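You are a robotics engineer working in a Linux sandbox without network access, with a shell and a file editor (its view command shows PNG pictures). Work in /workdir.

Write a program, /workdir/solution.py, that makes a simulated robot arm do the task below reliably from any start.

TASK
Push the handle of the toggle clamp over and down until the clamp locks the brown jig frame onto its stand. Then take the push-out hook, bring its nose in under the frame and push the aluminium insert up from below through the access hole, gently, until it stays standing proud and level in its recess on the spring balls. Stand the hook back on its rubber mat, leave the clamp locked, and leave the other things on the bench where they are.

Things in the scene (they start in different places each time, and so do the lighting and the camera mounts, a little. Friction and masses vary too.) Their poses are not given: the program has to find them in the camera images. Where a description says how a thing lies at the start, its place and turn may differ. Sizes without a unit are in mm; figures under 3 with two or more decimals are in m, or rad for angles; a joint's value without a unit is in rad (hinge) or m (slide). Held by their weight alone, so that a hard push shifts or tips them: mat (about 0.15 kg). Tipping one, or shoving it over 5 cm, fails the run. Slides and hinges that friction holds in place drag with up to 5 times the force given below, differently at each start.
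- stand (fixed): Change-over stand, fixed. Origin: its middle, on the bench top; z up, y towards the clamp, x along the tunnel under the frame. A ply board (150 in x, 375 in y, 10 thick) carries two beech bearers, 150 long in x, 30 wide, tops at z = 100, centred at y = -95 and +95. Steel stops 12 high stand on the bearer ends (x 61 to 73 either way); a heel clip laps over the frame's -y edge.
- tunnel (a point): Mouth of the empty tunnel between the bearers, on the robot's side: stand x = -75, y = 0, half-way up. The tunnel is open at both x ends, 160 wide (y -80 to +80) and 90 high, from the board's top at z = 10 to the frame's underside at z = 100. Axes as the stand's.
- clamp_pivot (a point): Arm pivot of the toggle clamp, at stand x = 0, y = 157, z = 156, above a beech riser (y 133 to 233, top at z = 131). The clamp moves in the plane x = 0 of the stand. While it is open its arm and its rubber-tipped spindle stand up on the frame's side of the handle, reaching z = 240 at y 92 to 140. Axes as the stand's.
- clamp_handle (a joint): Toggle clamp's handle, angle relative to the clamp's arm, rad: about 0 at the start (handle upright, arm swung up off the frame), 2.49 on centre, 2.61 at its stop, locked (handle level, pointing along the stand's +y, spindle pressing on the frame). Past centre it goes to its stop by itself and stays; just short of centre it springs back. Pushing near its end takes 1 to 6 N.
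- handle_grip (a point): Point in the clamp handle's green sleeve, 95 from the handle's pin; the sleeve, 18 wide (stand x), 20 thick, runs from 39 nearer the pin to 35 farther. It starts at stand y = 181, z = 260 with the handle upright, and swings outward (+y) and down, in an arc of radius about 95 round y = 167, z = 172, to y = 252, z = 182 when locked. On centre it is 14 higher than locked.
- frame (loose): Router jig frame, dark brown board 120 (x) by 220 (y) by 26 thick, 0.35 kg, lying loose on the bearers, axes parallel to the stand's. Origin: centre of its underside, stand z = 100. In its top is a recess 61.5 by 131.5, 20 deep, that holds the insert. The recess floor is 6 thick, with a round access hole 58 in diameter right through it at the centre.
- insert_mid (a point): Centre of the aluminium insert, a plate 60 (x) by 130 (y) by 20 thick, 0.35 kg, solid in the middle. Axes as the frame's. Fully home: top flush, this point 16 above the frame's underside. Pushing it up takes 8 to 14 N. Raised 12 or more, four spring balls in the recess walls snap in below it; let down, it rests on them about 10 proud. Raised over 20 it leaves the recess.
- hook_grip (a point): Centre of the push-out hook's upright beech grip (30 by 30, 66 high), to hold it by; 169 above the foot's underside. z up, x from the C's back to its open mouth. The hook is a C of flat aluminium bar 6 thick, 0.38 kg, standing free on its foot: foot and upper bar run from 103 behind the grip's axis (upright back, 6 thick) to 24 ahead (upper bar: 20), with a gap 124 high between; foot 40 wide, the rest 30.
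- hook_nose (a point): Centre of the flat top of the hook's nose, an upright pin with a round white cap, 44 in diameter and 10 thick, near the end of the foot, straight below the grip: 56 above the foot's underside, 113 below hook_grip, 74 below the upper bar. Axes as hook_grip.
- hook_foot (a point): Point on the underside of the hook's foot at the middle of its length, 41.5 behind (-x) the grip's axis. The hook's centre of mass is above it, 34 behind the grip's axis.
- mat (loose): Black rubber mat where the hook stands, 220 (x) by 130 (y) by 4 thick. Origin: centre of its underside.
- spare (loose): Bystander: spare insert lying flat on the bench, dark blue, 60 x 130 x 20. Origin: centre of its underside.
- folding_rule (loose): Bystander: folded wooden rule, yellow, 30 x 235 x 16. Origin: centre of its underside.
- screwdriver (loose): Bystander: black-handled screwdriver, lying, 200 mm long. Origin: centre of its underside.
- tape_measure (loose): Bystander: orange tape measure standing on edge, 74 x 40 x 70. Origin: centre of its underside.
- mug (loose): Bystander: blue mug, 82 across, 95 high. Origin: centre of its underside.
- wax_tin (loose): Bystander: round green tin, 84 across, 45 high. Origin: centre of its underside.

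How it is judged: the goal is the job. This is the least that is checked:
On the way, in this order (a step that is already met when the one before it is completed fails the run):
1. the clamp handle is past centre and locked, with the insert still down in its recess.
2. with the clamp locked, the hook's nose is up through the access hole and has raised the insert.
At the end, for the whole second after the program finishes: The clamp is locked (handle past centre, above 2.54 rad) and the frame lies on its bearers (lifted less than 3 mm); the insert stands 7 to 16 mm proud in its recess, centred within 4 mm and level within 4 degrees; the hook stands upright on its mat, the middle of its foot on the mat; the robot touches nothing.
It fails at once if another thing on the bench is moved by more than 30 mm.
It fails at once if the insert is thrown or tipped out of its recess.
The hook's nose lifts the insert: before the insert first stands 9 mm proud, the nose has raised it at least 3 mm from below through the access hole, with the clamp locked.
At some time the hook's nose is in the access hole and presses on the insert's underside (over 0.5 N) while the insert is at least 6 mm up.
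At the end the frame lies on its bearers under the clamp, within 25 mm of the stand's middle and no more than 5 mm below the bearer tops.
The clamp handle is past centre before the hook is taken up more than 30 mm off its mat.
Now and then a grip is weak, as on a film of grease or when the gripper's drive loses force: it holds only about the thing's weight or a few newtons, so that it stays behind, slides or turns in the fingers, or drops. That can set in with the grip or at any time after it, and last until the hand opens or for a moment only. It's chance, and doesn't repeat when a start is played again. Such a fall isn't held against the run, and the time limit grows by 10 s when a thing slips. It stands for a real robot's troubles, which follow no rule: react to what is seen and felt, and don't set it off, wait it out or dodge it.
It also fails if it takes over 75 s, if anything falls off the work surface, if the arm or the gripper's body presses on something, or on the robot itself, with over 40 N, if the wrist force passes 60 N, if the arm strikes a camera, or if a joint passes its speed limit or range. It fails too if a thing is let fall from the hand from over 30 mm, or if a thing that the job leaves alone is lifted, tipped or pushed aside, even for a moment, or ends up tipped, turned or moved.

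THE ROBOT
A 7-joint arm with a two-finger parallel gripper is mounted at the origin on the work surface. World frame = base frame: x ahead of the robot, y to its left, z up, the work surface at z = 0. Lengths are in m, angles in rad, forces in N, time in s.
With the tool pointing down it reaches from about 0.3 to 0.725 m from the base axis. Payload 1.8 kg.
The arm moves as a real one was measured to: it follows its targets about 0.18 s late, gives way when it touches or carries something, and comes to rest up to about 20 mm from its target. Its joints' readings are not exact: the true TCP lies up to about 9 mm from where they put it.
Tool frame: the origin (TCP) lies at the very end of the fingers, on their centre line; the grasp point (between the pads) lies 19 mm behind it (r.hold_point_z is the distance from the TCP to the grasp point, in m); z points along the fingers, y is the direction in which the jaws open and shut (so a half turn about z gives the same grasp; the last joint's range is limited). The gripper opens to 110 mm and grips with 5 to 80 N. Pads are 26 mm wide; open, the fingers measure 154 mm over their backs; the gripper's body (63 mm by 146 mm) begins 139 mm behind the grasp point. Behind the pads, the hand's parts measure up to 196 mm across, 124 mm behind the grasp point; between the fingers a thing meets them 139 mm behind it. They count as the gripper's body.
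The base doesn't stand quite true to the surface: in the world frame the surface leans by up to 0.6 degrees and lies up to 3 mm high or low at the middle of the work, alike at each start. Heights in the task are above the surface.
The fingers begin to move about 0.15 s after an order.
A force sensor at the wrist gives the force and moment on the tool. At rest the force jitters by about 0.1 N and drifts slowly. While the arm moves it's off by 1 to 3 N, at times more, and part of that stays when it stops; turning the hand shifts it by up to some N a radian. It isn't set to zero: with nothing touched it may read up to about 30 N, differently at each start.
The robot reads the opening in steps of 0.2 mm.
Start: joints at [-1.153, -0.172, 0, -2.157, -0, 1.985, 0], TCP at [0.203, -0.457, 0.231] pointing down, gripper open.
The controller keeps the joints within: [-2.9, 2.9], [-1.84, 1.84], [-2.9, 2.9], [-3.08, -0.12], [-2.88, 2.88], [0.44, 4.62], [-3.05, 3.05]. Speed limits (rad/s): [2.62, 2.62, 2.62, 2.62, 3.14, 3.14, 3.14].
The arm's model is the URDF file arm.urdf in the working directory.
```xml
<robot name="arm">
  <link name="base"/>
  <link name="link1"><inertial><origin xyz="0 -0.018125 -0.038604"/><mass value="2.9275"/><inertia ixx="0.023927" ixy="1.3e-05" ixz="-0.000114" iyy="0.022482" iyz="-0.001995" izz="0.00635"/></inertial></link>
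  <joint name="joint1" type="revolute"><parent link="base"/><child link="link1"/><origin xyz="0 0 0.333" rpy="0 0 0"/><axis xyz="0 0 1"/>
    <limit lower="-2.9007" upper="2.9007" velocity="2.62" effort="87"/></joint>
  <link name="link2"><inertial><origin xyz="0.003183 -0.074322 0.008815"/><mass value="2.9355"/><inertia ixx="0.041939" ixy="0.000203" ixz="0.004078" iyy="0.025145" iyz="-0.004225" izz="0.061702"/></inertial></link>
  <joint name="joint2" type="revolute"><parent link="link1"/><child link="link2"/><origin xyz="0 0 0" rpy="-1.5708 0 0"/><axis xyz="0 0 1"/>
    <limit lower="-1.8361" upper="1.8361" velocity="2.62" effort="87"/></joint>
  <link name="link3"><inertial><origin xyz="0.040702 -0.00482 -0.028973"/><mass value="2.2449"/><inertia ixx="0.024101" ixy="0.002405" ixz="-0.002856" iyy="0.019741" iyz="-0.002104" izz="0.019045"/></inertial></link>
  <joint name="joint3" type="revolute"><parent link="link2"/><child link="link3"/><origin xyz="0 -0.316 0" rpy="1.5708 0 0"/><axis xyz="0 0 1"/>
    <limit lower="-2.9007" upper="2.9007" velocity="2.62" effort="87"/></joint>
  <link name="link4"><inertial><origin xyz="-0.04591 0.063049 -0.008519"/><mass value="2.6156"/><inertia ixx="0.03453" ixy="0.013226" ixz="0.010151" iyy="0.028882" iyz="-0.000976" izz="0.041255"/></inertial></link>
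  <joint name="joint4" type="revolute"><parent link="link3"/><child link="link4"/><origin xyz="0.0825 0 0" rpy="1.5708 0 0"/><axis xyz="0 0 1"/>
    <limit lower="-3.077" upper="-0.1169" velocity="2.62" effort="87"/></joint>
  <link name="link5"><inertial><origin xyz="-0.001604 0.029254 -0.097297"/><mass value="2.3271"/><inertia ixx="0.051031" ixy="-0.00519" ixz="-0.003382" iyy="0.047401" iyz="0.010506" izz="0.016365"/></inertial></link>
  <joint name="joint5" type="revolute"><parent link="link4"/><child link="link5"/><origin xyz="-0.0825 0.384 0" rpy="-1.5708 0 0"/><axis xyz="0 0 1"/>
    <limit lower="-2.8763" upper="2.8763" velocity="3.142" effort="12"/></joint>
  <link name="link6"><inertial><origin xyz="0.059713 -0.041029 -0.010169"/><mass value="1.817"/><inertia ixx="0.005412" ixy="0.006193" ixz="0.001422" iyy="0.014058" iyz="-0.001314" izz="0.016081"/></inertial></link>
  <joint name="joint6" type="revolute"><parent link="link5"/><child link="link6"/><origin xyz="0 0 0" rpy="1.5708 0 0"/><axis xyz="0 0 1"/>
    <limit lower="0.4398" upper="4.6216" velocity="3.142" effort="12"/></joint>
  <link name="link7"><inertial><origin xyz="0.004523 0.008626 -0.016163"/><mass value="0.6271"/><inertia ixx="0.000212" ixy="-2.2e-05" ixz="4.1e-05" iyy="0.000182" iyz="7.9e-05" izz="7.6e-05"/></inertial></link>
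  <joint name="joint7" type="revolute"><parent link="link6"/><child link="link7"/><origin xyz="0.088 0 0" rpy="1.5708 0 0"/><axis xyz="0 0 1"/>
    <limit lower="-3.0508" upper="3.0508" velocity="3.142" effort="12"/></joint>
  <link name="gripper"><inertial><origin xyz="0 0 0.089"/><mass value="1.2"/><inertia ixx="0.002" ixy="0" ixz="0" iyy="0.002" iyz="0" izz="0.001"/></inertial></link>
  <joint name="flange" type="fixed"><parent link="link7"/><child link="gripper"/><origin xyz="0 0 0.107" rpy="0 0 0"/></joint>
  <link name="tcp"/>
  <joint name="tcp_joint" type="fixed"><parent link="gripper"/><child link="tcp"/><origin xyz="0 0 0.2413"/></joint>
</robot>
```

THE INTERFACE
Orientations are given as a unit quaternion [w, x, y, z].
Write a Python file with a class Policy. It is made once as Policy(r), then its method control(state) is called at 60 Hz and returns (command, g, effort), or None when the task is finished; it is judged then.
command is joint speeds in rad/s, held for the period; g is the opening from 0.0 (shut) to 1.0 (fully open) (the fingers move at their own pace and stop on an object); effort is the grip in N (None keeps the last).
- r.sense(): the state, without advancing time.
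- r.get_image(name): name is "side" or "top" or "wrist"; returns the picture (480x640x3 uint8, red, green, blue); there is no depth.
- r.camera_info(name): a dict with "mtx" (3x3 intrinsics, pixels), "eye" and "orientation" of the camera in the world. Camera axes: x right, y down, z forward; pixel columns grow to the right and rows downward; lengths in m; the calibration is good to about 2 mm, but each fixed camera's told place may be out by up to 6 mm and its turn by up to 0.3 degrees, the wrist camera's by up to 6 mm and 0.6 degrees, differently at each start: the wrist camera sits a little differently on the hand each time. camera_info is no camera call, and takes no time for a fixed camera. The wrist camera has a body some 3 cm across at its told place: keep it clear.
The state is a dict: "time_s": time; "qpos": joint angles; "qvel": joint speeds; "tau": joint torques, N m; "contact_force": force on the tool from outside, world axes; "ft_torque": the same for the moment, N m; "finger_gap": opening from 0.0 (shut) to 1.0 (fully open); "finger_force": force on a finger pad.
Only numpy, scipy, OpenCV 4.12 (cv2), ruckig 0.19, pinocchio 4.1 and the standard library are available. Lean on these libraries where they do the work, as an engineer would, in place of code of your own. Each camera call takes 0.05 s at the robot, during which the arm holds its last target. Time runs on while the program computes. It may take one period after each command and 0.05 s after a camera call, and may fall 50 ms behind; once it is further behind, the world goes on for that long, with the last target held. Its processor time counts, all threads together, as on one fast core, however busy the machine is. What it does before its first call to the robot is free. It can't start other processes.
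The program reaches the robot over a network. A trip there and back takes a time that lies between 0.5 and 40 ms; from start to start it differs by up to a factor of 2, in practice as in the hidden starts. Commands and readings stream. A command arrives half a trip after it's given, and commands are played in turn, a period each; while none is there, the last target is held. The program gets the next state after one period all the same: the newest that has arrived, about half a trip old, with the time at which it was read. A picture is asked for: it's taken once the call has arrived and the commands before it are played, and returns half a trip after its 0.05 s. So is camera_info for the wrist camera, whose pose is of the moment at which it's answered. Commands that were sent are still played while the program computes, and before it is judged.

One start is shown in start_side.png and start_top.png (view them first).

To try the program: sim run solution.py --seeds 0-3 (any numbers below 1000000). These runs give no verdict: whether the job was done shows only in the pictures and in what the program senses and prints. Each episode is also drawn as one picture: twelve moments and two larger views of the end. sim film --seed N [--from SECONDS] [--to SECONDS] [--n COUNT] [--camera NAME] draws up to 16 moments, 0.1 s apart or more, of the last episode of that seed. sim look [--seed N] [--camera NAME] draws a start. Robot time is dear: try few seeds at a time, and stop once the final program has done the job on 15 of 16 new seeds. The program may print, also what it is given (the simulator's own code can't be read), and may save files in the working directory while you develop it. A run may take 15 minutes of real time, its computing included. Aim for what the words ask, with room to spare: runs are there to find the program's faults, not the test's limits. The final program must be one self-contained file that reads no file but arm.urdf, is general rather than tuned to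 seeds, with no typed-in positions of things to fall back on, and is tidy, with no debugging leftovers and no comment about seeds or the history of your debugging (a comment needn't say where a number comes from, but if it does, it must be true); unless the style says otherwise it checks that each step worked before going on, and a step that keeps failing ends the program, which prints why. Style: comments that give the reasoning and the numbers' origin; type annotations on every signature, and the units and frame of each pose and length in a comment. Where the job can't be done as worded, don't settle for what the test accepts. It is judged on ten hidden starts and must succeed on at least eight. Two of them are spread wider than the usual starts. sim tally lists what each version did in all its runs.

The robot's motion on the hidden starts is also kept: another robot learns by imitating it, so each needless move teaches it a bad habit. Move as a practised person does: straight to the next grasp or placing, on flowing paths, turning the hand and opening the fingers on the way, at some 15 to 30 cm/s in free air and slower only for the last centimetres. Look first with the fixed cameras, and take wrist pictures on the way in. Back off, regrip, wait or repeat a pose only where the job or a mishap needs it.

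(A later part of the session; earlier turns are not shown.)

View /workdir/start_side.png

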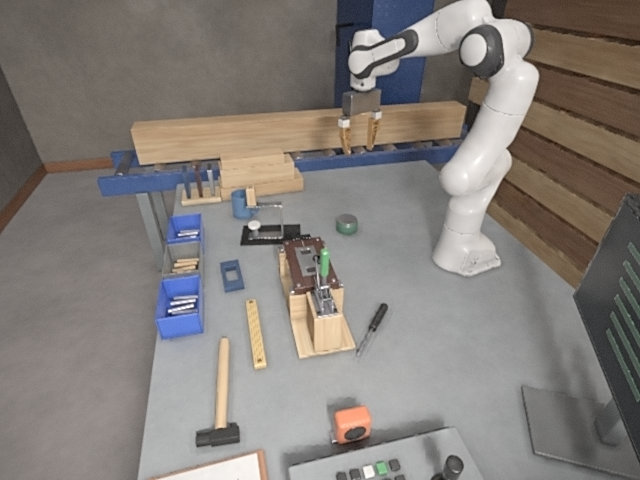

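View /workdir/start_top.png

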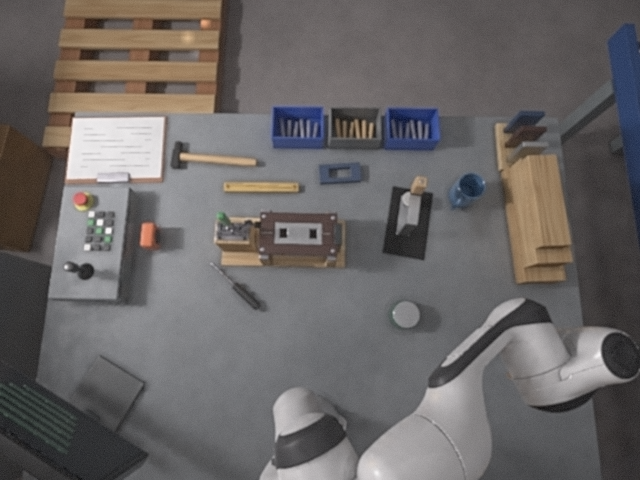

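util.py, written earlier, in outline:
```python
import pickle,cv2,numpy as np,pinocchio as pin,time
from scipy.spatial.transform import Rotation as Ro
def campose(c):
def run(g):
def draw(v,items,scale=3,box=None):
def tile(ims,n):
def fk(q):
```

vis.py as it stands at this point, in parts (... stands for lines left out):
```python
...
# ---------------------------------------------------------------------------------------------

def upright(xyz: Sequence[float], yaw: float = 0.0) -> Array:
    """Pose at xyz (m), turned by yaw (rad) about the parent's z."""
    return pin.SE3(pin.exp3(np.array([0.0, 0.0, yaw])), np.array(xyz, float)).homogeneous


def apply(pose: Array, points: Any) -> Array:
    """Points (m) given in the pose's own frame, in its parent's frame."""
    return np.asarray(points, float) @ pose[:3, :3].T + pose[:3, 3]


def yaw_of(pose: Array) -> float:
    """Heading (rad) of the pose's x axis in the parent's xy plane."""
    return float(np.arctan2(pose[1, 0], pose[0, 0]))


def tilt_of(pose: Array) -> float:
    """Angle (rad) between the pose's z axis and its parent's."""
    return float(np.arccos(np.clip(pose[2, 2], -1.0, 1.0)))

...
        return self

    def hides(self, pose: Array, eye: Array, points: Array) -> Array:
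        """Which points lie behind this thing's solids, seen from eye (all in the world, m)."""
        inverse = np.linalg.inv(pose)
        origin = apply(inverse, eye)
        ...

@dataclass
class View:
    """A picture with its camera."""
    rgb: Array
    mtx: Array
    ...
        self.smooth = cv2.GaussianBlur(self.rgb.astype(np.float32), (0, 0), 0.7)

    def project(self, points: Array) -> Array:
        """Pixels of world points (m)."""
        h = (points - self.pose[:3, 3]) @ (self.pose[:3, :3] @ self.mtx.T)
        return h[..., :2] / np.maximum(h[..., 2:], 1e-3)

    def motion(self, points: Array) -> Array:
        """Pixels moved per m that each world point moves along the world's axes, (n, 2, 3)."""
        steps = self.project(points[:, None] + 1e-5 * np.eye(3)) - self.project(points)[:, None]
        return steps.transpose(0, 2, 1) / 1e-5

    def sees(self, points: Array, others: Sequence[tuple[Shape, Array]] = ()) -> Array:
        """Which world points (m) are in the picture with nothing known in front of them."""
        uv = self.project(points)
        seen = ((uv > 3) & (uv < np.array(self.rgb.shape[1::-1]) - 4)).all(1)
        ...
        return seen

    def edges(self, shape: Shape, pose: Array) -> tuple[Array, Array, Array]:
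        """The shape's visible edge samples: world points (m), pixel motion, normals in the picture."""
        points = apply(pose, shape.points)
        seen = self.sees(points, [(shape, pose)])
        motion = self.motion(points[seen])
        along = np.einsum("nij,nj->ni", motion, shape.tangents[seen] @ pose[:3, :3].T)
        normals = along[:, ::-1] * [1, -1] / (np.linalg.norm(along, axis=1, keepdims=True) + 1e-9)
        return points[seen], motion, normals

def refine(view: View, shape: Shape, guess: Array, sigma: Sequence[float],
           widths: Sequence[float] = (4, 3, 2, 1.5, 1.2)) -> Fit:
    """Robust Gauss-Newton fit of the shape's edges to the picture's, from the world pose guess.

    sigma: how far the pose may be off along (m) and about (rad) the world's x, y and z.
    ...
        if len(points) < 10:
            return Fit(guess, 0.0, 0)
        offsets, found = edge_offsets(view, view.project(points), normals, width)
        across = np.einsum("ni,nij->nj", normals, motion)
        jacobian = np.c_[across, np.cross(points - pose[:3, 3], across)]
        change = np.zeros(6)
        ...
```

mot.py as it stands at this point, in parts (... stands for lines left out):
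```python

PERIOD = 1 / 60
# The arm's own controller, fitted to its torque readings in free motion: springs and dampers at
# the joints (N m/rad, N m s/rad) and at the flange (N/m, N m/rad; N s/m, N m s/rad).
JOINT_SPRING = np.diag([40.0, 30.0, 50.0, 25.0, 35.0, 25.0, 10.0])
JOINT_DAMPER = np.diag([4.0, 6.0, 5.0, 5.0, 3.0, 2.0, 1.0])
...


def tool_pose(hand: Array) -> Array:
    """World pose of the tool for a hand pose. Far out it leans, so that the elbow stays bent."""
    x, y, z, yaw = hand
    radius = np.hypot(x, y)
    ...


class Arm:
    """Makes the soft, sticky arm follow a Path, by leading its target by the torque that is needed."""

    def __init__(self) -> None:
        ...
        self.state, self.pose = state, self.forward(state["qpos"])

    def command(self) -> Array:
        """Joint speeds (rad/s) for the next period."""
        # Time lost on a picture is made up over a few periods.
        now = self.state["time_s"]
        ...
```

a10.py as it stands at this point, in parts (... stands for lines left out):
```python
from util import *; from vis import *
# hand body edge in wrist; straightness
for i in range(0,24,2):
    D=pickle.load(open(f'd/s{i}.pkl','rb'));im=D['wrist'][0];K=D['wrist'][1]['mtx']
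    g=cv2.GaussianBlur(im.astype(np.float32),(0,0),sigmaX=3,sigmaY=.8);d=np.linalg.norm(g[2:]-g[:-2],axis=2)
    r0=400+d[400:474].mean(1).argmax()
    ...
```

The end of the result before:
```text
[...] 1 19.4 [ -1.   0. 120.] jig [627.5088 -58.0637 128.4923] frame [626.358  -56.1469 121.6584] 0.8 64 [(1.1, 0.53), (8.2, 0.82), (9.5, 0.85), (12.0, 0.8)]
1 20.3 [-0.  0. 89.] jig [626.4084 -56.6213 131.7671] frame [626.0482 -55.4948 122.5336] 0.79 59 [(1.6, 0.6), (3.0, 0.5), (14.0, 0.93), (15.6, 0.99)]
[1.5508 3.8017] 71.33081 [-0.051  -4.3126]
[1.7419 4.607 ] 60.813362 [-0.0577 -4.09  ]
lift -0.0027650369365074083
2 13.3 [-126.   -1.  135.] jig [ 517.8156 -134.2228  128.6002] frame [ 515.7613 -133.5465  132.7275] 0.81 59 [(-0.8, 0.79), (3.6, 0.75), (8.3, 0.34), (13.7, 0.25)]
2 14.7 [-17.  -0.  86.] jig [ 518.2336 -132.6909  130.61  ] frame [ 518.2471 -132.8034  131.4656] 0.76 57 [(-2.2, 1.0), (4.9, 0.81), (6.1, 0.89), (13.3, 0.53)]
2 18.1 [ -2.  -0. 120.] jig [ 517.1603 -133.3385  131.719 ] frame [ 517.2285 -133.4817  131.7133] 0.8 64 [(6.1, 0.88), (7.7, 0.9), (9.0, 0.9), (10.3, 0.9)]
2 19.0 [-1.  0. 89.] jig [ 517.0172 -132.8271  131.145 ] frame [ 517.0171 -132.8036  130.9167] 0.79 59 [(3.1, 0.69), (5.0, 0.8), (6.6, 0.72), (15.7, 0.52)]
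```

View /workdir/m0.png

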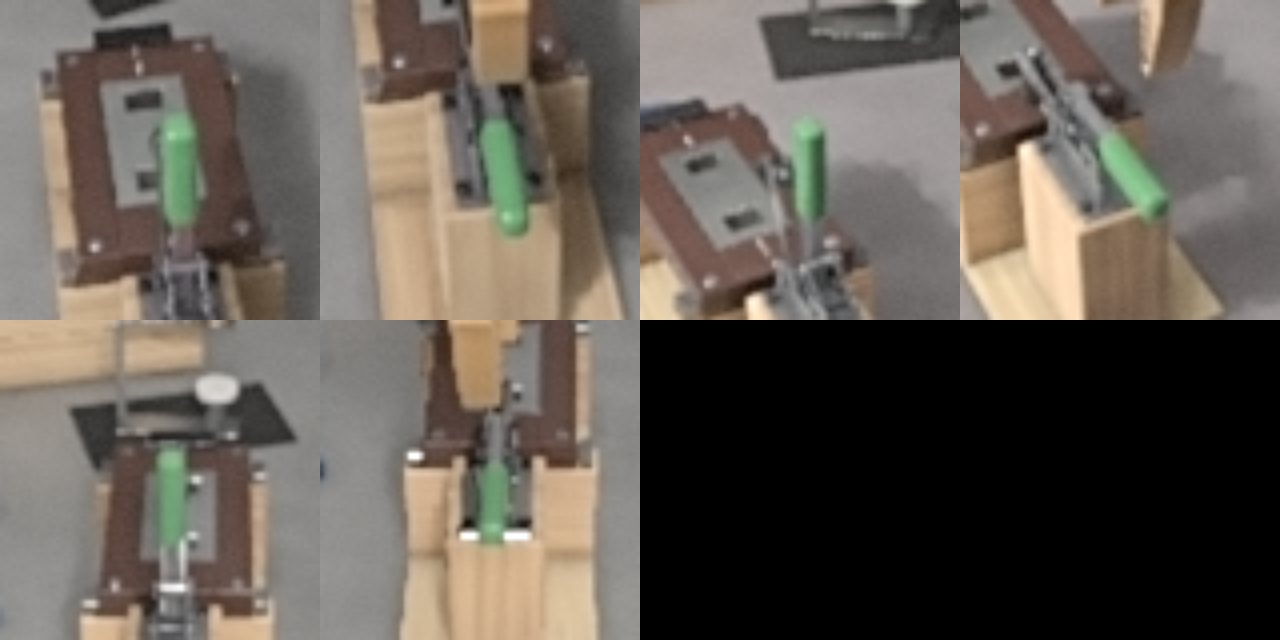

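```bash
cd /workdir; mkdir -p old; mv job.py mot.py vis.py old/; cat > solution.py <<'E'
"""Lock the toggle clamp, raise the insert with the push-out hook, and stand the hook on its mat.

The fixed cameras find the things roughly. The wrist camera, calibrated on the fingertips, finds
them again on the way in, so that the errors of the joint readings cancel. The job is a generator
that is advanced once per control period.

Lengths are in m, angles in rad, forces in N and times in s, unless marked mm. Frames:
  world  the robot's base
  tool   origin at the TCP, z along the fingers, y the jaws' direction
  stand  origin at its middle on the bench, z up, y towards the clamp, x along the tunnel
  hook   origin under the foot on the grip's axis, z up, x towards the C's mouth
  mat    origin at the centre of its underside, x along its length
A pose is a 4x4 matrix that takes points from a thing's own frame to its parent's.
"""
from __future__ import annotations

from collections import deque
from dataclasses import dataclass, field
from itertools import product
from typing import Any, Callable, Generator, Optional, Sequence

import cv2
import numpy as np
import pinocchio as pin
from scipy.spatial import cKDTree

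Array = np.ndarray
Step = Generator[None, None, Any]  # a part of the job; it yields once per control period
MM = 1e-3
DEG = np.pi / 180
cv2.setNumThreads(1)  # the processor time of all threads counts, so more of them gain nothing


class Failure(Exception):
    """The job can't go on."""


class Slip(Exception):
    """The hook has moved in the fingers, or left them."""


def upright(xyz: Sequence[float], yaw: float = 0.0) -> Array:
    """Pose at xyz (m), turned by yaw (rad) about the parent's z."""
    return pin.SE3(pin.exp3(np.array([0.0, 0.0, yaw])), np.array(xyz, float)).homogeneous


def turned(rotation: Sequence[float]) -> Array:
    """Pose at the parent's origin, turned by a rotation vector (rad)."""
    return pin.SE3(pin.exp3(np.array(rotation, float)), np.zeros(3)).homogeneous


def apply(pose: Array, points: Any) -> Array:
    """Points (m) given in the pose's own frame, in its parent's frame."""
    return np.asarray(points, float) @ pose[:3, :3].T + pose[:3, 3]


def relative(parent: Array, pose: Array) -> Array:
    """The pose in the frame of parent; both are given in one frame."""
    return np.linalg.inv(parent) @ pose


def yaw_of(pose: Array) -> float:
    """Heading (rad) of the pose's x axis in the parent's xy plane."""
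    return float(np.arctan2(pose[1, 0], pose[0, 0]))


def tilt_of(pose: Array) -> float:
    """Angle (rad) between the pose's z axis and its parent's."""
    return float(np.arccos(np.clip(pose[2, 2], -1.0, 1.0)))


def levelled(pose: Array, height: float) -> Array:
    """The world pose without its tilt, keeping in place the point at height (m) on its own z axis."""
    return upright(apply(pose, (0, 0, height)) - (0, 0, height), yaw_of(pose))


def nearest(angle: float, near: float, period: float = 2 * np.pi) -> float:
    """The angle (rad), give or take whole periods, that lies nearest to near."""
    return near + (angle - near + period / 2) % period - period / 2


# ------------------------------------------------------------------------------------------------
# Vision: edge models of the things, matched to the pictures
# ------------------------------------------------------------------------------------------------

DIRECTIONS = 8  # edge directions told apart by the search
BEECH, BROWN, DARK, PALE, BLUE, GREEN = range(6)


class Shape:
    """What a thing looks like, in its own frame. The builders take mm; the arrays hold m."""

    def __init__(self) -> None:
        self.points = np.zeros((0, 3))      # samples along the edges
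        self.tangents = np.zeros((0, 3))
        self.spots = np.zeros((0, 3))       # points of known colour
        self.colours = np.zeros(0, int)
        self.solids = np.zeros((0, 2, 3))   # low and high corners of boxes that block the view

    def line(self, a: Sequence[float], b: Sequence[float], step: float) -> Shape:
        span = np.subtract(b, a)
        length = np.linalg.norm(span)
        count = max(2, int(length / step))
        along = (np.arange(count)[:, None] + 1.0) / (count + 1)  # not the corners: they have no direction
        self.points = np.vstack([self.points, (a + along * span) * MM])
        self.tangents = np.vstack([self.tangents, np.tile(span / length, (count, 1))])
        return self

    def rectangle(self, x: Sequence[float], y: Sequence[float], z: float, step: float) -> Shape:
        for i in (0, 1):
            self.line((x[0], y[i], z), (x[1], y[i], z), step)
            self.line((x[i], y[0], z), (x[i], y[1], z), step)
        return self

    def circle(self, x: float, y: float, z: float, radius: float, count: int) -> Shape:
        a = np.linspace(0, 2 * np.pi, count, endpoint=False)
        ring = np.c_[x + radius * np.cos(a), y + radius * np.sin(a), np.full(count, z)]
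        self.points = np.vstack([self.points, ring * MM])
        self.tangents = np.vstack([self.tangents, np.c_[-np.sin(a), np.cos(a), np.zeros(count)]])
        return self

    def paint(self, colour: int, x: Sequence[float], y: Sequence[float], z: Sequence[float]) -> Shape:
        grid = np.array(list(product(x, y, z)), float)
        self.spots = np.vstack([self.spots, grid * MM])
        self.colours = np.r_[self.colours, np.full(len(grid), colour)]
        return self

    def solid(self, x: Sequence[float], y: Sequence[float], z: Sequence[float]) -> Shape:
        box = np.sort(np.array([x, y, z], float).T, axis=0) * MM
        self.solids = np.concatenate([self.solids, box[None]])
        return self

    def hides(self, pose: Array, eye: Array, points: Array) -> Array:
        """Which points lie behind this thing's solids, seen from eye (all in the world, m)."""
        inverse = np.linalg.inv(pose)
        origin = apply(inverse, eye)
        rays = apply(inverse, points) - origin + 1e-12
        # The boxes are shrunk a little, so that they don't hide their own edges.
        boxes = self.solids + np.array([[0.4], [-0.4]]) * MM - origin
        low, high = boxes[:, 0, :, None] / rays.T, boxes[:, 1, :, None] / rays.T
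        enter, leave = np.minimum(low, high).max(1), np.maximum(low, high).min(1)
        return ((enter < leave) & (enter < 1.0) & (leave > 0.0)).any(0)


@dataclass
class Fit:
    pose: Array      # in the world
    support: float   # share of the edge samples in view that lie on an edge of the picture


@dataclass
class View:
    """A picture with its camera."""
    rgb: Array
    mtx: Array
    pose: Array                                                        # the camera in the world
    blockers: list[tuple[Shape, Array]] = field(default_factory=list)  # with their world poses

    def __post_init__(self) -> None:
        self.smooth = cv2.GaussianBlur(self.rgb.astype(np.float32), (0, 0), 0.7)

    def project(self, points: Array) -> Array:
        """Pixels of world points (m)."""
        h = (points - self.pose[:3, 3]) @ (self.pose[:3, :3] @ self.mtx.T)
        return h[..., :2] / np.maximum(h[..., 2:], 1e-3)

    def motion(self, points: Array) -> Array:
        """Pixels moved per m that each world point moves along the world's axes, (n, 2, 3)."""
        steps = self.project(points[:, None] + 1e-5 * np.eye(3)) - self.project(points)[:, None]
        return steps.transpose(0, 2, 1) / 1e-5

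    def sees(self, points: Array, others: Sequence[tuple[Shape, Array]] = ()) -> Array:
        """Which world points (m) are in the picture with nothing known in front of them."""
        uv = self.project(points)
        seen = ((uv > 3) & (uv < np.array(self.rgb.shape[1::-1]) - 4)).all(1)
        for shape, pose in [*self.blockers, *others]:
            seen &= ~shape.hides(pose, self.pose[:3, 3], points)
        return seen

    def edges(self, shape: Shape, pose: Array) -> tuple[Array, Array, Array]:
        """The shape's visible edge samples: world points (m), pixel motion, normals in the picture."""
        points = apply(pose, shape.points)
        seen = self.sees(points, [(shape, pose)])
        motion = self.motion(points[seen])
        along = np.einsum("nij,nj->ni", motion, shape.tangents[seen] @ pose[:3, :3].T)
        normals = along[:, ::-1] * [1, -1] / (np.linalg.norm(along, axis=1, keepdims=True) + 1e-9)
        return points[seen], motion, normals


def colour_cues(rgb: Array) -> Array:
    """How much each pixel has of each named colour, 0 to 1, whatever the light: (6, rows, columns)."""
    r, g, b = cv2.split(rgb)
    total = r + g + b + 1.0
    red, yellow = (r - g) / total, (g - b) / total
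    tint = np.abs(red) + np.abs(yellow)
    level = total / np.median(total[::8, ::8])  # the grey bench fills much of every picture
    ramps = [np.minimum((red - 0.03) / 0.03, (yellow - 0.025) / 0.025),
             np.minimum(np.minimum((red - 0.035) / 0.03, (0.05 - yellow) / 0.025), (1.2 - level) / 0.3),
             np.minimum((0.65 - level) / 0.2, (0.12 - tint) / 0.04),
             np.minimum((level - 1.05) / 0.3, (0.09 - tint) / 0.04),
             (-red - yellow - 0.07) / 0.05,
             (np.minimum(-red, yellow) - 0.04) / 0.05]
    return np.clip(ramps, 0.0, 1.0)


def cue_maps(view: View, shrink: int) -> Array:
    """Edge strength in each direction, then the colour cues, in the picture shrunk by a factor."""
    rgb = cv2.resize(view.smooth, None, fx=1 / shrink, fy=1 / shrink, interpolation=cv2.INTER_AREA)
    gx, gy = (cv2.Sobel(rgb[..., 0], cv2.CV_32F, *order) for order in ((1, 0), (0, 1)))
    norm = cv2.magnitude(gx, gy) + 60.0  # strong and weak edges count nearly alike, noise doesn't
    gx, gy = gx / norm, gy / norm
    maps = []
    for angle in np.arange(DIRECTIONS) * np.pi / DIRECTIONS:
        c, s = float(np.cos(angle)), float(np.sin(angle))
        aligned = np.maximum(np.abs(gx * c + gy * s) - np.abs(gy * c - gx * s), 0.0)
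        maps.append(cv2.dilate(aligned, np.ones((2, 2), np.uint8), anchor=(0, 0)))
    return np.concatenate([maps, colour_cues(rgb)])


def turns(pose: Array, limit: float, step: float) -> list[Array]:
    """Copies of a world pose, turned about the vertical through its origin by up to limit (degrees)."""
    return [upright(pose[:3, 3], angle * DEG) @ upright(-pose[:3, 3]) @ pose
            for angle in np.arange(-limit, limit + step / 2, step)]


def search(views: Sequence[View], shape: Shape, poses: Sequence[Array], reach: float, step: float,
           shrink: int = 1) -> Array:
    """The best match among the world poses, each shifted by steps (m) up to reach (m) in x and y."""
    axis = np.arange(-reach, reach + step / 2, step)
    shifts = np.stack(np.meshgrid(axis, axis)).reshape(2, -1).astype(np.float32)
    maps = [cue_maps(view, shrink) for view in views]
    best, best_score = poses[0], -1.0
    for pose in poses:
        score = np.zeros(shifts.shape[1])
        for view, cues in zip(views, maps):
            points, _, normals = view.edges(shape, pose)
            spots = apply(pose, shape.spots)
            seen = view.sees(spots)
            bins = np.rint(np.arctan2(normals[:, 1], normals[:, 0]) / np.pi * DIRECTIONS).astype(int)
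            layers = np.r_[bins[::2] % DIRECTIONS, DIRECTIONS + shape.colours[seen]]
            points = np.vstack([points[::2], spots[seen]])
            uv = (view.motion(points)[:, :, :2] / shrink).astype(np.float32) @ shifts
            uv += (view.project(points)[:, :, None] + 0.5) / shrink
            _, rows, columns = cues.shape
            u = np.clip(uv[:, 0].astype(np.int32), 0, columns - 1)
            v = np.clip(uv[:, 1].astype(np.int32), 0, rows - 1)
            # The 20 keeps a pose that shows only a few lucky points from winning.
            score += cues.ravel()[(layers[:, None] * rows + v) * columns + u].sum(0) / (len(points) + 20)
        if score.max() > best_score:
            best, best_score = upright((*shifts[:, score.argmax()], 0.0)) @ pose, score.max()
    return best


def edge_offsets(view: View, uv: Array, normals: Array, width: float) -> tuple[Array, Array]:
    """Pixels along each normal to a strong edge within about width, and whether there is one."""
    steps = np.arange(-np.ceil(2 * width) - 2, np.ceil(2 * width) + 3)
    grid = (uv[:, None] + steps[:, None] * normals[:, None]).astype(np.float32)
    profile = cv2.remap(view.smooth, grid, None, cv2.INTER_LINEAR, borderMode=cv2.BORDER_REPLICATE)
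    slope = profile[:, 2:] - profile[:, :-2]
    # A change of hue is a surer sign of an outline than one of brightness, which shadows make too.
    hue = slope - slope.mean(2, keepdims=True)
    strength = np.sqrt((slope ** 2 + 6 * hue ** 2).mean(2))
    before, here, after = strength[:, :-2], strength[:, 1:-1], strength[:, 2:]
    peaks = (here >= before) & (here > after) & (here > 7.0)  # grey levels, above the noise
    merit = peaks * np.sqrt(here) * np.exp(-0.5 * (steps[2:-2] / width) ** 2)
    pick = np.arange(len(uv)), merit.argmax(1)
    fraction = 0.5 * (after - before)[pick] / np.maximum((2 * here - before - after)[pick], 1e-3)
    return steps[2:-2][pick[1]] + np.clip(fraction, -0.5, 0.5), peaks[pick]


# How far a guessed pose may be off along (m) and about (rad) the world's x, y and z.
ON_BENCH = (0.01, 0.01, 1e-4, 1e-4, 1e-4, 0.1)        # a fixed camera is too far off to tell heights
LEVEL = (0.012, 0.012, 0.008, 0.015, 0.015, 0.05)
SAME_HEIGHT = (0.006, 0.006, 0.0007, 0.01, 0.01, 0.02)
ANY_TILT = (0.012, 0.012, 0.012, 0.1, 0.1, 0.1)
# How far edges are looked for (pixels), round by round.
WIDE, NARROW = (6, 4, 3, 2, 1.5, 1.2, 1.2), (2, 1.5, 1.2)
GOOD_SUPPORT = 0.55  # right fits to wrist pictures have 0.7 or more


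def refine(view: View, shape: Shape, guess: Array, sigma: Sequence[float],
           widths: Sequence[float] = WIDE) -> Fit:
    """Robust Gauss-Newton fit of the shape's edges to the picture's, from the world pose guess."""
    pose, delta = guess.copy(), np.zeros(6)
    prior = np.diag(1.0 / np.square(sigma))
    support = 0.0
    for width in widths:
        points, motion, normals = view.edges(shape, pose)
        if len(points) < 20:
            return Fit(guess, 0.0)
        offsets, found = edge_offsets(view, view.project(points), normals, width)
        across = np.einsum("ni,nij->nj", normals, motion)
        jacobian = np.c_[across, np.cross(points - pose[:3, 3], across)]
        change = np.zeros(6)
        for _ in range(4):
            # Neighbouring samples share their errors, so each counts as good to 2 pixels only.
            weights = found / (1 + ((offsets - jacobian @ change) / (0.6 * width)) ** 2) ** 2 / 2.0 ** 2
            weighted = jacobian.T * weights
            change = np.linalg.solve(weighted @ jacobian + prior, weighted @ offsets - prior @ delta)
        delta += change
        pose[:3, :3] = pin.exp3(delta[3:]) @ guess[:3, :3]
        pose[:3, 3] = guess[:3, 3] + delta[:3]
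        support = float(np.mean(found & (np.abs(offsets - jacobian @ change) < 1.2)))
    return Fit(pose, support)


def colour_plan(view: View, colour: int, z: float) -> tuple[Array, Array, Array]:
    """World x and y (m) of a 5 mm grid over the bench, and a colour's cue there at height z (m)."""
    x, y = np.meshgrid(np.arange(0.0, 0.85, 0.005), np.arange(-0.8, 0.8, 0.005))
    uv = view.project(np.stack([x, y, np.full_like(x, z)], -1)).astype(np.float32)
    return x, y, cv2.remap(colour_cues(view.smooth)[colour], uv, None, cv2.INTER_LINEAR)


def find_slab(view: View, shape: Shape, colour: int, z: float) -> Fit:
    """Find the frame or the mat, whose top is at height z (m), among the patches of its colour."""
    x, y, cue = colour_plan(view, colour, z)
    # Both are about 32 cells across. Taking off the surroundings' share rules out the wide floor.
    share = cv2.blur(cue, (32, 32)) - cv2.blur(cue, (64, 64))
    share[(np.hypot(x, y) < 0.27) | (np.hypot(x, y) > 0.77)] = -1.0  # out of the arm's reach
    fits = []
    while len(fits) < 4 and not any(fit.support > 0.7 for fit in fits):
        centre = x.flat[share.argmax()], y.flat[share.argmax()], 0.0
        share[np.hypot(x - centre[0], y - centre[1]) < 0.12] = -1.0
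        # Half a turn covers both: the mat is symmetric, and the stand's -x side faces the robot.
        guess = search([view], shape, turns(upright(centre), 88, 4), 0.06, 0.004)
        fits.append(refine(view, shape, guess, ON_BENCH, NARROW))
    return max(fits, key=lambda fit: fit.support)


# The shapes' sizes (mm) are the task's; small features it doesn't give were measured in wrist pictures.

def frame_shape() -> Shape:
    """The frame with its screw heads, in the stand frame. The heel clip and the spindle hide parts."""
    shape = Shape().rectangle((-60, 60), (-110, 110), 126, 6)
    for x, y in product((-49, 49), (-99, 99)):
        shape.circle(x, y, 126.5, 5, 12)
    shape.paint(BROWN, (-45, 45), range(-80, 81, 20), [126]).paint(BROWN, (-20, 20), (-85, 85), [126])
    return shape.solid((-31, 31), (-126, -104), (100, 131)).solid((-14, 14), (80, 150), (126, 200))


def with_insert(shape: Shape) -> Shape:
    """Add the insert's top with its two windows, fully home, in the stand frame."""
    shape.rectangle((-30, 30), (-65, 65), 126, 4)
    shape.rectangle((-14.5, 14.5), (30.5, 53.5), 126, 4).rectangle((-14.5, 14.5), (-53.5, -30.5), 126, 4)
    return shape.paint(PALE, (-20, 0, 20), (-10, 10), [126])


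def hook_shape() -> Shape:
    """The hook as seen from above, in the hook frame."""
    shape = Shape().rectangle((-103, 24), (-20, 20), 6, 5).rectangle((-103, 20), (-15, 15), 136, 4)
    for x, y in product((-103, -97), (-15, 15)):
        shape.line((x, y, 6), (x, y, 130), 12)
    shape.circle(0, 0, 56, 22, 36).circle(0, 0, 203, 6, 20)  # the cap, and the screw head on the grip
    shape.rectangle((-14.7, 14.7), (-14.7, 14.7), 200, 4)    # the grip's edges are rounded
    for x, y in product((-14, 14), (-14, 14)):
        shape.line((x, y, 142), (x, y, 198), 8)
    shape.paint(BEECH, (-9, 9), (-9, 9), (160, 180, 200)).paint(PALE, (-12, 0, 12), (-12, 0, 12), [56])
    shape.solid((-103, 24), (-20, 20), (0, 6)).solid((-103, -97), (-15, 15), (0, 136))
    shape.solid((-103, 20), (-15, 15), (130, 136)).solid((-14, 14), (-14, 14), (136, 200))
    return shape.solid((-20, 20), (-10, 10), (46, 56)).solid((-10, 10), (-20, 20), (46, 56))


def fingers_shape() -> Shape:
    """The outlines of the open fingers' inner faces, in the tool frame."""
    shape = Shape()
    for y in (-55.2, 55.2):
        shape.line((-13, y, 0), (13, y, 0), 1.5)
        shape.line((-13, y, 0), (-13, y, -60), 2.5).line((13, y, 0), (13, y, -40), 4)
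    return shape


def hand_shape(gap: float) -> Shape:
    """What the hand hides with the fingers gap (mm) apart, in the tool frame. Each finger tapers."""
    shape = Shape().solid((-34, 34), (-75, 75), (-215, -156))
    for side in (-1, 1):
        for z, thickness in (((2, -25), 12), ((-24, -50), 22), ((-49, -75), 33), ((-74, -160), 48)):
            shape.solid((-15, 15), (side * (gap / 2 - 1.5), side * (gap / 2 + thickness)), z)
    return shape


FRAME, INSERT, JIG = frame_shape(), with_insert(Shape()), with_insert(frame_shape())
MAT = Shape().rectangle((-110, 110), (-65, 65), 4, 8)
MAT.paint(DARK, range(-100, 101, 25), (-55, -30, 30, 55), [4])
HOOK = hook_shape()
# Lying on its side, the hook shows the undersides' edges too.
FALLEN_HOOK = hook_shape().rectangle((-103, 24), (-20, 20), 0, 5).rectangle((-97, 20), (-15, 15), 130, 5)
FALLEN_HOOK.circle(0, 0, 46, 22, 24)
# The stand as an obstacle: the plan outlines of the frame, heel clip, bearers and riser.
STAND = Shape().solid((-60, 60), (-110, 110), (100, 126)).rectangle((-60, 60), (-130, 110), 0, 10)
STAND.rectangle((-75, 75), (-110, -80), 0, 10).rectangle((-75, 75), (80, 110), 0, 10)
STAND.rectangle((-40, 40), (110, 290), 0, 10)


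def sleeve_lift(view: View, stand: Array) -> float:
    """How far (m) the handle's green sleeve seems to stand above its locked place; stand: world pose."""
    middle = apply(stand, [(0.0, 0.250, 0.182)])  # of the sleeve when locked, in the stand frame
    expected = view.project(middle)[0]
    rows, columns = np.nonzero(colour_cues(view.smooth)[GREEN] > 0.5)
    offsets = np.c_[columns, rows] - expected
    offsets = offsets[np.linalg.norm(offsets, axis=1) < 30]  # pixels; the sleeve is some 30 long
    if len(offsets) < 20:
        return np.inf
    upwards = view.motion(middle)[0, :, 2]
    return float(offsets.mean(0) @ upwards / (upwards @ upwards))


def insert_pose(view: View, stand: Array) -> Array:
    """How the insert is shifted from home, as a pose in the stand frame; stand: world pose."""
    # Only a slanting view tells its height. The fit starts from several, as it pulls in only 2 pixels.
    sigma = (0.0005, 0.0005, 0.005, 0.01, 0.01, 0.005)
    fits = [refine(view, INSERT, stand @ upright((0, 0, z)), sigma, NARROW)
            for z in np.arange(0.0, 0.021, 0.0035)]
    return relative(stand, max(fits, key=lambda fit: fit.support).pose)


# ------------------------------------------------------------------------------------------------
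# Motion. A hand pose is [x, y, z, yaw, pitch]: the TCP in the world (m), the heading of the tool's
# x axis (rad), and the tool's turn about its own y axis (rad; at 0 the fingers point down).
# ------------------------------------------------------------------------------------------------

PERIOD = 1 / 60
# The arm's own controller, from a fit to its torque readings in free motion: springs and dampers
# at the joints (N m/rad, N m s/rad) and at the flange (N/m, N m/rad; N s/m, N m s/rad).
JOINT_SPRING = np.diag([40.0, 30.0, 50.0, 25.0, 35.0, 25.0, 10.0])
JOINT_DAMPER = np.diag([4.0, 6.0, 5.0, 5.0, 3.0, 2.0, 1.0])
FLANGE_SPRING = np.diag([400.0] * 3 + [15.0] * 3)
FLANGE_DAMPER = np.diag([37.0] * 3 + [2.0] * 3)
# Joint friction (N m), set a little under what those readings show: too much would make it hunt.
FRICTION = np.array([0.6, 0.85, 0.45, 0.63, 0.5, 0.63, 0.28])
ROTOR_INERTIA = np.array([0.14, 0.14, 0.14, 0.08, 0.05, 0.05, 0.03])  # kg m^2
SAG = 2.3          # N; the bare hand hangs as if it carried this much
LATENCY = 0.11     # s from a command to its torque in the readings
TRIM_RATE = 2.0    # 1/s; an integral gain that this latency leaves well damped
TRIM_LIMIT = np.array([15.0, 18.0, 15.0, 18.0, 6.0, 6.0, 2.0])  # N m; some 30 N at the tool
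# The task's joint limits (rad, rad/s), with a margin.
JOINT_LOW = np.array([-2.9, -1.84, -2.9, -3.08, -2.88, 0.44, -3.05]) + 0.05
JOINT_HIGH = np.array([2.9, 1.84, 2.9, -0.12, 2.88, 4.62, 3.05]) - 0.05
JOINT_SPEED = 0.8 * np.array([2.62] * 4 + [3.14] * 3)
CRUISE, TURN_RATE = 0.28, 1.5  # m/s and rad/s in free air
RAMP = 0.6                     # s to gather or to lose speed
UP = np.array([0.0, 0.0, 1.0, 0.0, 0.0])


def tool_pose(hand: Array) -> Array:
    """World pose of the tool for a hand pose. Far out it leans, so that the elbow stays bent."""
    pose = upright(hand[:3], hand[3]) @ np.diag([1.0, -1.0, -1.0, 1.0]) @ turned((0, hand[4], 0))
    # From the URDF: joint 6 lies 0.348 m behind the TCP and 0.088 m towards the base, the shoulder
    # at z = 0.333 m, and the straight arm spans 0.719 m between them.
    x, y, z = apply(pose, (0, 0, -0.348))
    radius = np.hypot(x, y)
    excess = 0.005 * np.logaddexp(0.0, (np.hypot(radius - 0.088, z - 0.333) - 0.69) / 0.005)
    pose[:3, :3] = pin.exp3(np.array([y, -x, 0.0]) / radius * excess / 0.28) @ pose[:3, :3]
    return pose


def progress(time: float, duration: float) -> float:
    """Share of a stroke done after time (s): its speed rises smoothly, holds, and falls smoothly."""
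    ramp = min(RAMP, duration / 2)
    rise, fall = (x - 0.5 if x > 1 else max(x, 0.0) ** 3 * (1 - x / 2)
                  for x in (time / ramp, (time - duration) / ramp + 1))
    return (rise - fall) * ramp / (duration - ramp)


class Path:
    """The planned hand pose over time, as a sum of strokes.

    Strokes that overlap round off the corners, and a correction is just one more stroke.
    """

    def __init__(self, hand: Array, now: float, velocity: Any = 0.0, fade: float = 0.01) -> None:
        """Start at hand at the time now, with a velocity (per s) that fades out over fade (s)."""
        self.origin, self.since, self.fade = hand, now, fade
        self.coast = np.multiply(velocity, fade)
        self.goal, self.end = hand + self.coast / 2, now + fade
        self.strokes: list[tuple[float, float, Callable[[float], Array]]] = []

    def add(self, start: float, duration: float, curve: Callable[[float], Array]) -> None:
        """Add a stroke; curve maps its progress, 0 to 1, to the change of the hand pose."""
        over = [stroke for stroke in self.strokes if stroke[0] + stroke[1] < start - 1.0]
        self.origin = self.origin + sum(stroke[2](1.0) for stroke in over)
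        self.strokes = [stroke for stroke in self.strokes if stroke not in over] + [(start, duration, curve)]
        self.goal, self.end = self.goal + curve(1.0), max(self.end, start + duration)

    def at(self, time: float) -> Array:
        u = min((time - self.since) / self.fade, 1.0)
        return (self.origin + self.coast * (u - u * u / 2)
                + sum(curve(progress(time - start, duration)) for start, duration, curve in self.strokes))


class Arm:
    """Makes the soft, sticky arm follow a Path, by leading its target by the torque that is needed."""

    def __init__(self, state: dict) -> None:
        self.model = pin.buildModelFromUrdf("arm.urdf")
        self.model.armature[:] = ROTOR_INERTIA
        self.data = self.model.createData()
        self.tcp, self.flange = self.model.getFrameId("tcp"), self.model.getFrameId("gripper")
        self.state, self.clock = state, state["time_s"]
        self.planned, self.target = state["qpos"].copy(), state["qpos"].copy()
        self.pose = self.forward(self.planned)       # the tool in the world, as the joints read
        self.force = state["contact_force"].copy()   # N, world; smoothed, with the sensor's offset
        self.path = Path(np.r_[self.pose[:3, 3], yaw_of(self.pose), 0.0], self.clock)
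        self.history = deque([(self.clock, self.planned)], maxlen=30)
        self.trim, self.drag = np.zeros(7), np.zeros(7)  # N m
        self.load = 0.0          # N that the tool is to exert upwards
        self.pushing = False     # the load is being steered, so the trim leaves the height alone

    def forward(self, q: Array) -> Array:
        """World pose of the tool for the joint angles q."""
        pin.framesForwardKinematics(self.model, self.data, q)
        return self.data.oMf[self.tcp].homogeneous

    def jacobian(self, q: Array, frame: int) -> Array:
        return pin.computeFrameJacobian(self.model, self.data, q, frame, pin.LOCAL_WORLD_ALIGNED)

    def climb_rate(self) -> float:
        """The TCP's speed (m/s) along the world's z."""
        return float(self.jacobian(self.state["qpos"], self.tcp)[2] @ self.state["qvel"])

    def solve(self, hand: Array, q: Array) -> Array:
        """Joint angles for a hand pose near q's. Joint 3 stays put, which keeps the elbow up."""
        goal = tool_pose(hand)
        for _ in range(2):
            pose, jacobian = self.forward(q), self.jacobian(q, self.tcp)
            jacobian[:, 2] = 0.0
            error = np.r_[goal[:3, 3] - pose[:3, 3], pin.log3(goal[:3, :3] @ pose[:3, :3].T)]
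            q = q + jacobian.T @ np.linalg.solve(jacobian @ jacobian.T + 1e-6 * np.eye(6), error)
        return np.clip(q, JOINT_LOW, JOINT_HIGH)

    def travel(self, hands: Sequence[Array]) -> float:
        """Joint travel (rad) on straight lines through the hand poses; inf if they can't be followed."""
        q, total = self.planned, 0.0
        for start, end in zip([self.path.goal, *hands], hands):
            for hand in np.linspace(start, end, 25):
                q, before = self.solve(hand, q), q
                jump = np.abs(q - before).max()
                if jump > 0.2 or np.abs(self.forward(q) - tool_pose(hand)).max() > 0.003:
                    return np.inf
                total += jump
        return total

    def read(self, state: dict) -> None:
        self.state, self.pose = state, self.forward(state["qpos"])
        self.force = self.force + 0.4 * (state["contact_force"] - self.force)

    def move(self, hand: Array, speed: float = CRUISE, least: float = 0.4) -> None:
        """Add a straight stroke to the hand pose, at up to speed (m/s), lasting at least least (s)."""
        change = hand - self.path.goal
        cruising = max(np.linalg.norm(change[:3]) / speed, np.abs(change[3:]).max() / TURN_RATE)
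        self.path.add(self.clock, max(cruising + min(cruising, RAMP), least), lambda u: change * u)

    def halt(self, fade: float) -> None:
        """Drop the planned strokes and come to rest within fade (s)."""
        hand = self.path.at(self.clock)
        self.path = Path(hand, self.clock, (hand - self.path.at(self.clock - 0.01)) / 0.01, fade)

    def wait(self, seconds: float) -> Step:
        end = self.clock + seconds
        while self.clock < end:
            yield

    def until(self, left: float) -> Step:
        """Wait until the path has only left (s) to run."""
        yield from self.wait(self.path.end - left - self.clock)

    def command(self) -> Array:
        """Joint speeds (rad/s) for the next period."""
        # The time lost on a picture is made up over a few periods; a longer pause is let go.
        now = self.state["time_s"]
        lost = now - self.clock - PERIOD
        self.clock += PERIOD + (lost if lost > 0.25 else np.clip(0.25 * lost, 0.0, PERIOD))
        h = 0.03
        q = self.planned = self.solve(self.path.at(self.clock), self.planned)
        before, after = (self.solve(self.path.at(self.clock + shift), q) for shift in (-h, h))
        speed, acceleration = (after - before) / (2 * h), (after - 2 * q + before) / h ** 2
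        self.history.append((self.clock, q))
        times, plans = map(np.array, zip(*self.history))
        due = np.array([np.interp(now - LATENCY, times, plan) for plan in plans.T])
        error = due - self.state["qpos"]

        flange = self.jacobian(q, self.flange)
        spring = JOINT_SPRING + flange.T @ FLANGE_SPRING @ flange
        damper = JOINT_DAMPER + flange.T @ FLANGE_DAMPER @ flange
        # Friction is met in the direction that each joint is about to move, or has to, to catch up.
        intent = speed + 0.05 * acceleration + 6.0 * error
        self.drag += 0.35 * (FRICTION * np.tanh(intent / 0.015) - self.drag)
        if self.pushing:
            hand = self.path.at(self.clock)
            error = self.solve(hand + UP * (self.pose[2, 3] - hand[2]), q) - self.state["qpos"]
        self.trim = np.clip(self.trim + TRIM_RATE * PERIOD * spring @ np.clip(error, -0.03, 0.03),
                            -TRIM_LIMIT, TRIM_LIMIT)
        inertia = pin.rnea(self.model, self.data, q, speed, acceleration).copy()
        inertia -= pin.computeGeneralizedGravity(self.model, self.data, q)
        load = self.jacobian(q, self.tcp)[2] * (self.load + SAG)
        lead = np.linalg.solve(spring, inertia + damper @ speed + self.drag + self.trim + load)
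        wanted = np.clip(q + lead, JOINT_LOW, JOINT_HIGH)
        command = np.clip((wanted - self.target) / PERIOD, -JOINT_SPEED, JOINT_SPEED)
        self.target = self.target + command * PERIOD
        return command


# ------------------------------------------------------------------------------------------------
# The job
# ------------------------------------------------------------------------------------------------

FULL_GAP = 0.110                        # m between the open fingers
GRASP_OPENING = 0.7                     # 77 mm, for a grip of 30
HOOK_WEIGHT, INSERT_WEIGHT = 3.7, 3.4   # N, from the task's masses
# Points (m) in the hook frame.
NOSE = np.array([0.0, 0.0, 0.056])
FOOT_MIDDLE = np.array([-0.0415, 0.0, 0.0])
GRIP_MIDDLE = np.array([0.0, 0.0, 0.169])
HOOK_PLAN = np.array(list(product(np.linspace(-0.103, 0.024, 6), (-0.02, 0.02), [0.0])))
# Heights (m) of the TCP in the hook frame: holding it, clear of the grip's top, and for a first look.
GRASP_Z, CLEAR_Z, LOOK_Z = 0.147, 0.228, 0.276
# Places (m) in the stand frame.
FRAME_TOP, INSERT_UNDERSIDE, BOARD_TOP = 0.126, 0.106, 0.010
MOUTH_X = -0.110   # the nose waits here, with the foot's tip 26 mm short of the frame
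LANE_Z = 0.085     # the nose's height in the tunnel: 15 mm under the frame, the foot 19 over the board
RISE = 0.015       # of the insert: the balls snap in at 12 mm, and it leaves the recess at 20
# Heights (m) of the carried foot over the bench: 20 mm above the wax tin, or above the stand.
CARRY_LOW, CARRY_HIGH = 0.066, 0.152
TRIES = 3


class Policy:
    """Called once per control period; see job for the order of the work."""

    def __init__(self, r: Any) -> None:
        self.r = r
        self.arm = Arm(r.sense())
        self.opening, self.effort = 1.0, 20.0
        self.held: Optional[Array] = None   # the hook in the tool frame, while it is in the fingers
        self.firm = False                   # the grip is being relied on
        self.pushed = False                 # the insert may have left its home
        self.raised = False                 # it has been seen standing proud
        self.steps = self.job()

    def control(self, state: dict) -> Optional[tuple[Array, float, float]]:
        self.arm.read(state)
        try:
            if self.held is not None and not self.pinched():
                self.hook, self.held = self.hook_now(), None
                self.steps.throw(Slip("the fingers have closed on nothing"))
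            elif self.firm and state["finger_force"] < 0.4 * self.effort:
                self.steps.throw(Slip("the grip has lost its force"))
            else:
                next(self.steps)
        except StopIteration:
            return None
        except Failure as failure:
            print(f"Stopped: {failure}.")
            return None
        return self.arm.command(), self.opening, self.effort

    def job(self) -> Step:
        self.survey()
        yield from self.lock_clamp()
        slipped = False
        for _ in range(2 * TRIES):
            try:
                if slipped:
                    yield from self.recover()
                    slipped = False
                if not (self.raised and self.on_mat(self.hook)):
                    yield from self.take_hook()
                    yield from self.raise_insert()
                    yield from self.put_back()
                yield from self.leave_hook()
                if self.on_mat(self.hook):
                    print("Done: the clamp is locked, the insert stands proud, the hook is on its mat.")
                    return
            except Slip as slip:
                print(f"Recovering: {slip}.")
                slipped, self.firm = True, False
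                self.arm.halt(0.25)
                yield
        raise Failure("the hook keeps slipping or missing its mat")

    # ---- Looking ----

    def camera(self, name: str) -> tuple[Array, Array]:
        """A camera's intrinsics and its told world pose."""
        info = self.r.camera_info(name)
        rotation = pin.Quaternion(*map(float, info["orientation"])).normalized().matrix()
        return info["mtx"], pin.SE3(rotation, np.array(info["eye"], float)).homogeneous

    def fixed_view(self, name: str) -> View:
        view = View(self.r.get_image(name), *self.camera(name))
        self.arm.read(self.r.sense())
        return view

    def wrist_view(self) -> View:
        """A wrist picture, placed by the joint readings of its moment, 0.05 s before the call ends."""
        before = self.arm.state
        rgb = self.r.get_image("wrist")
        after = self.r.sense()
        self.arm.read(after)
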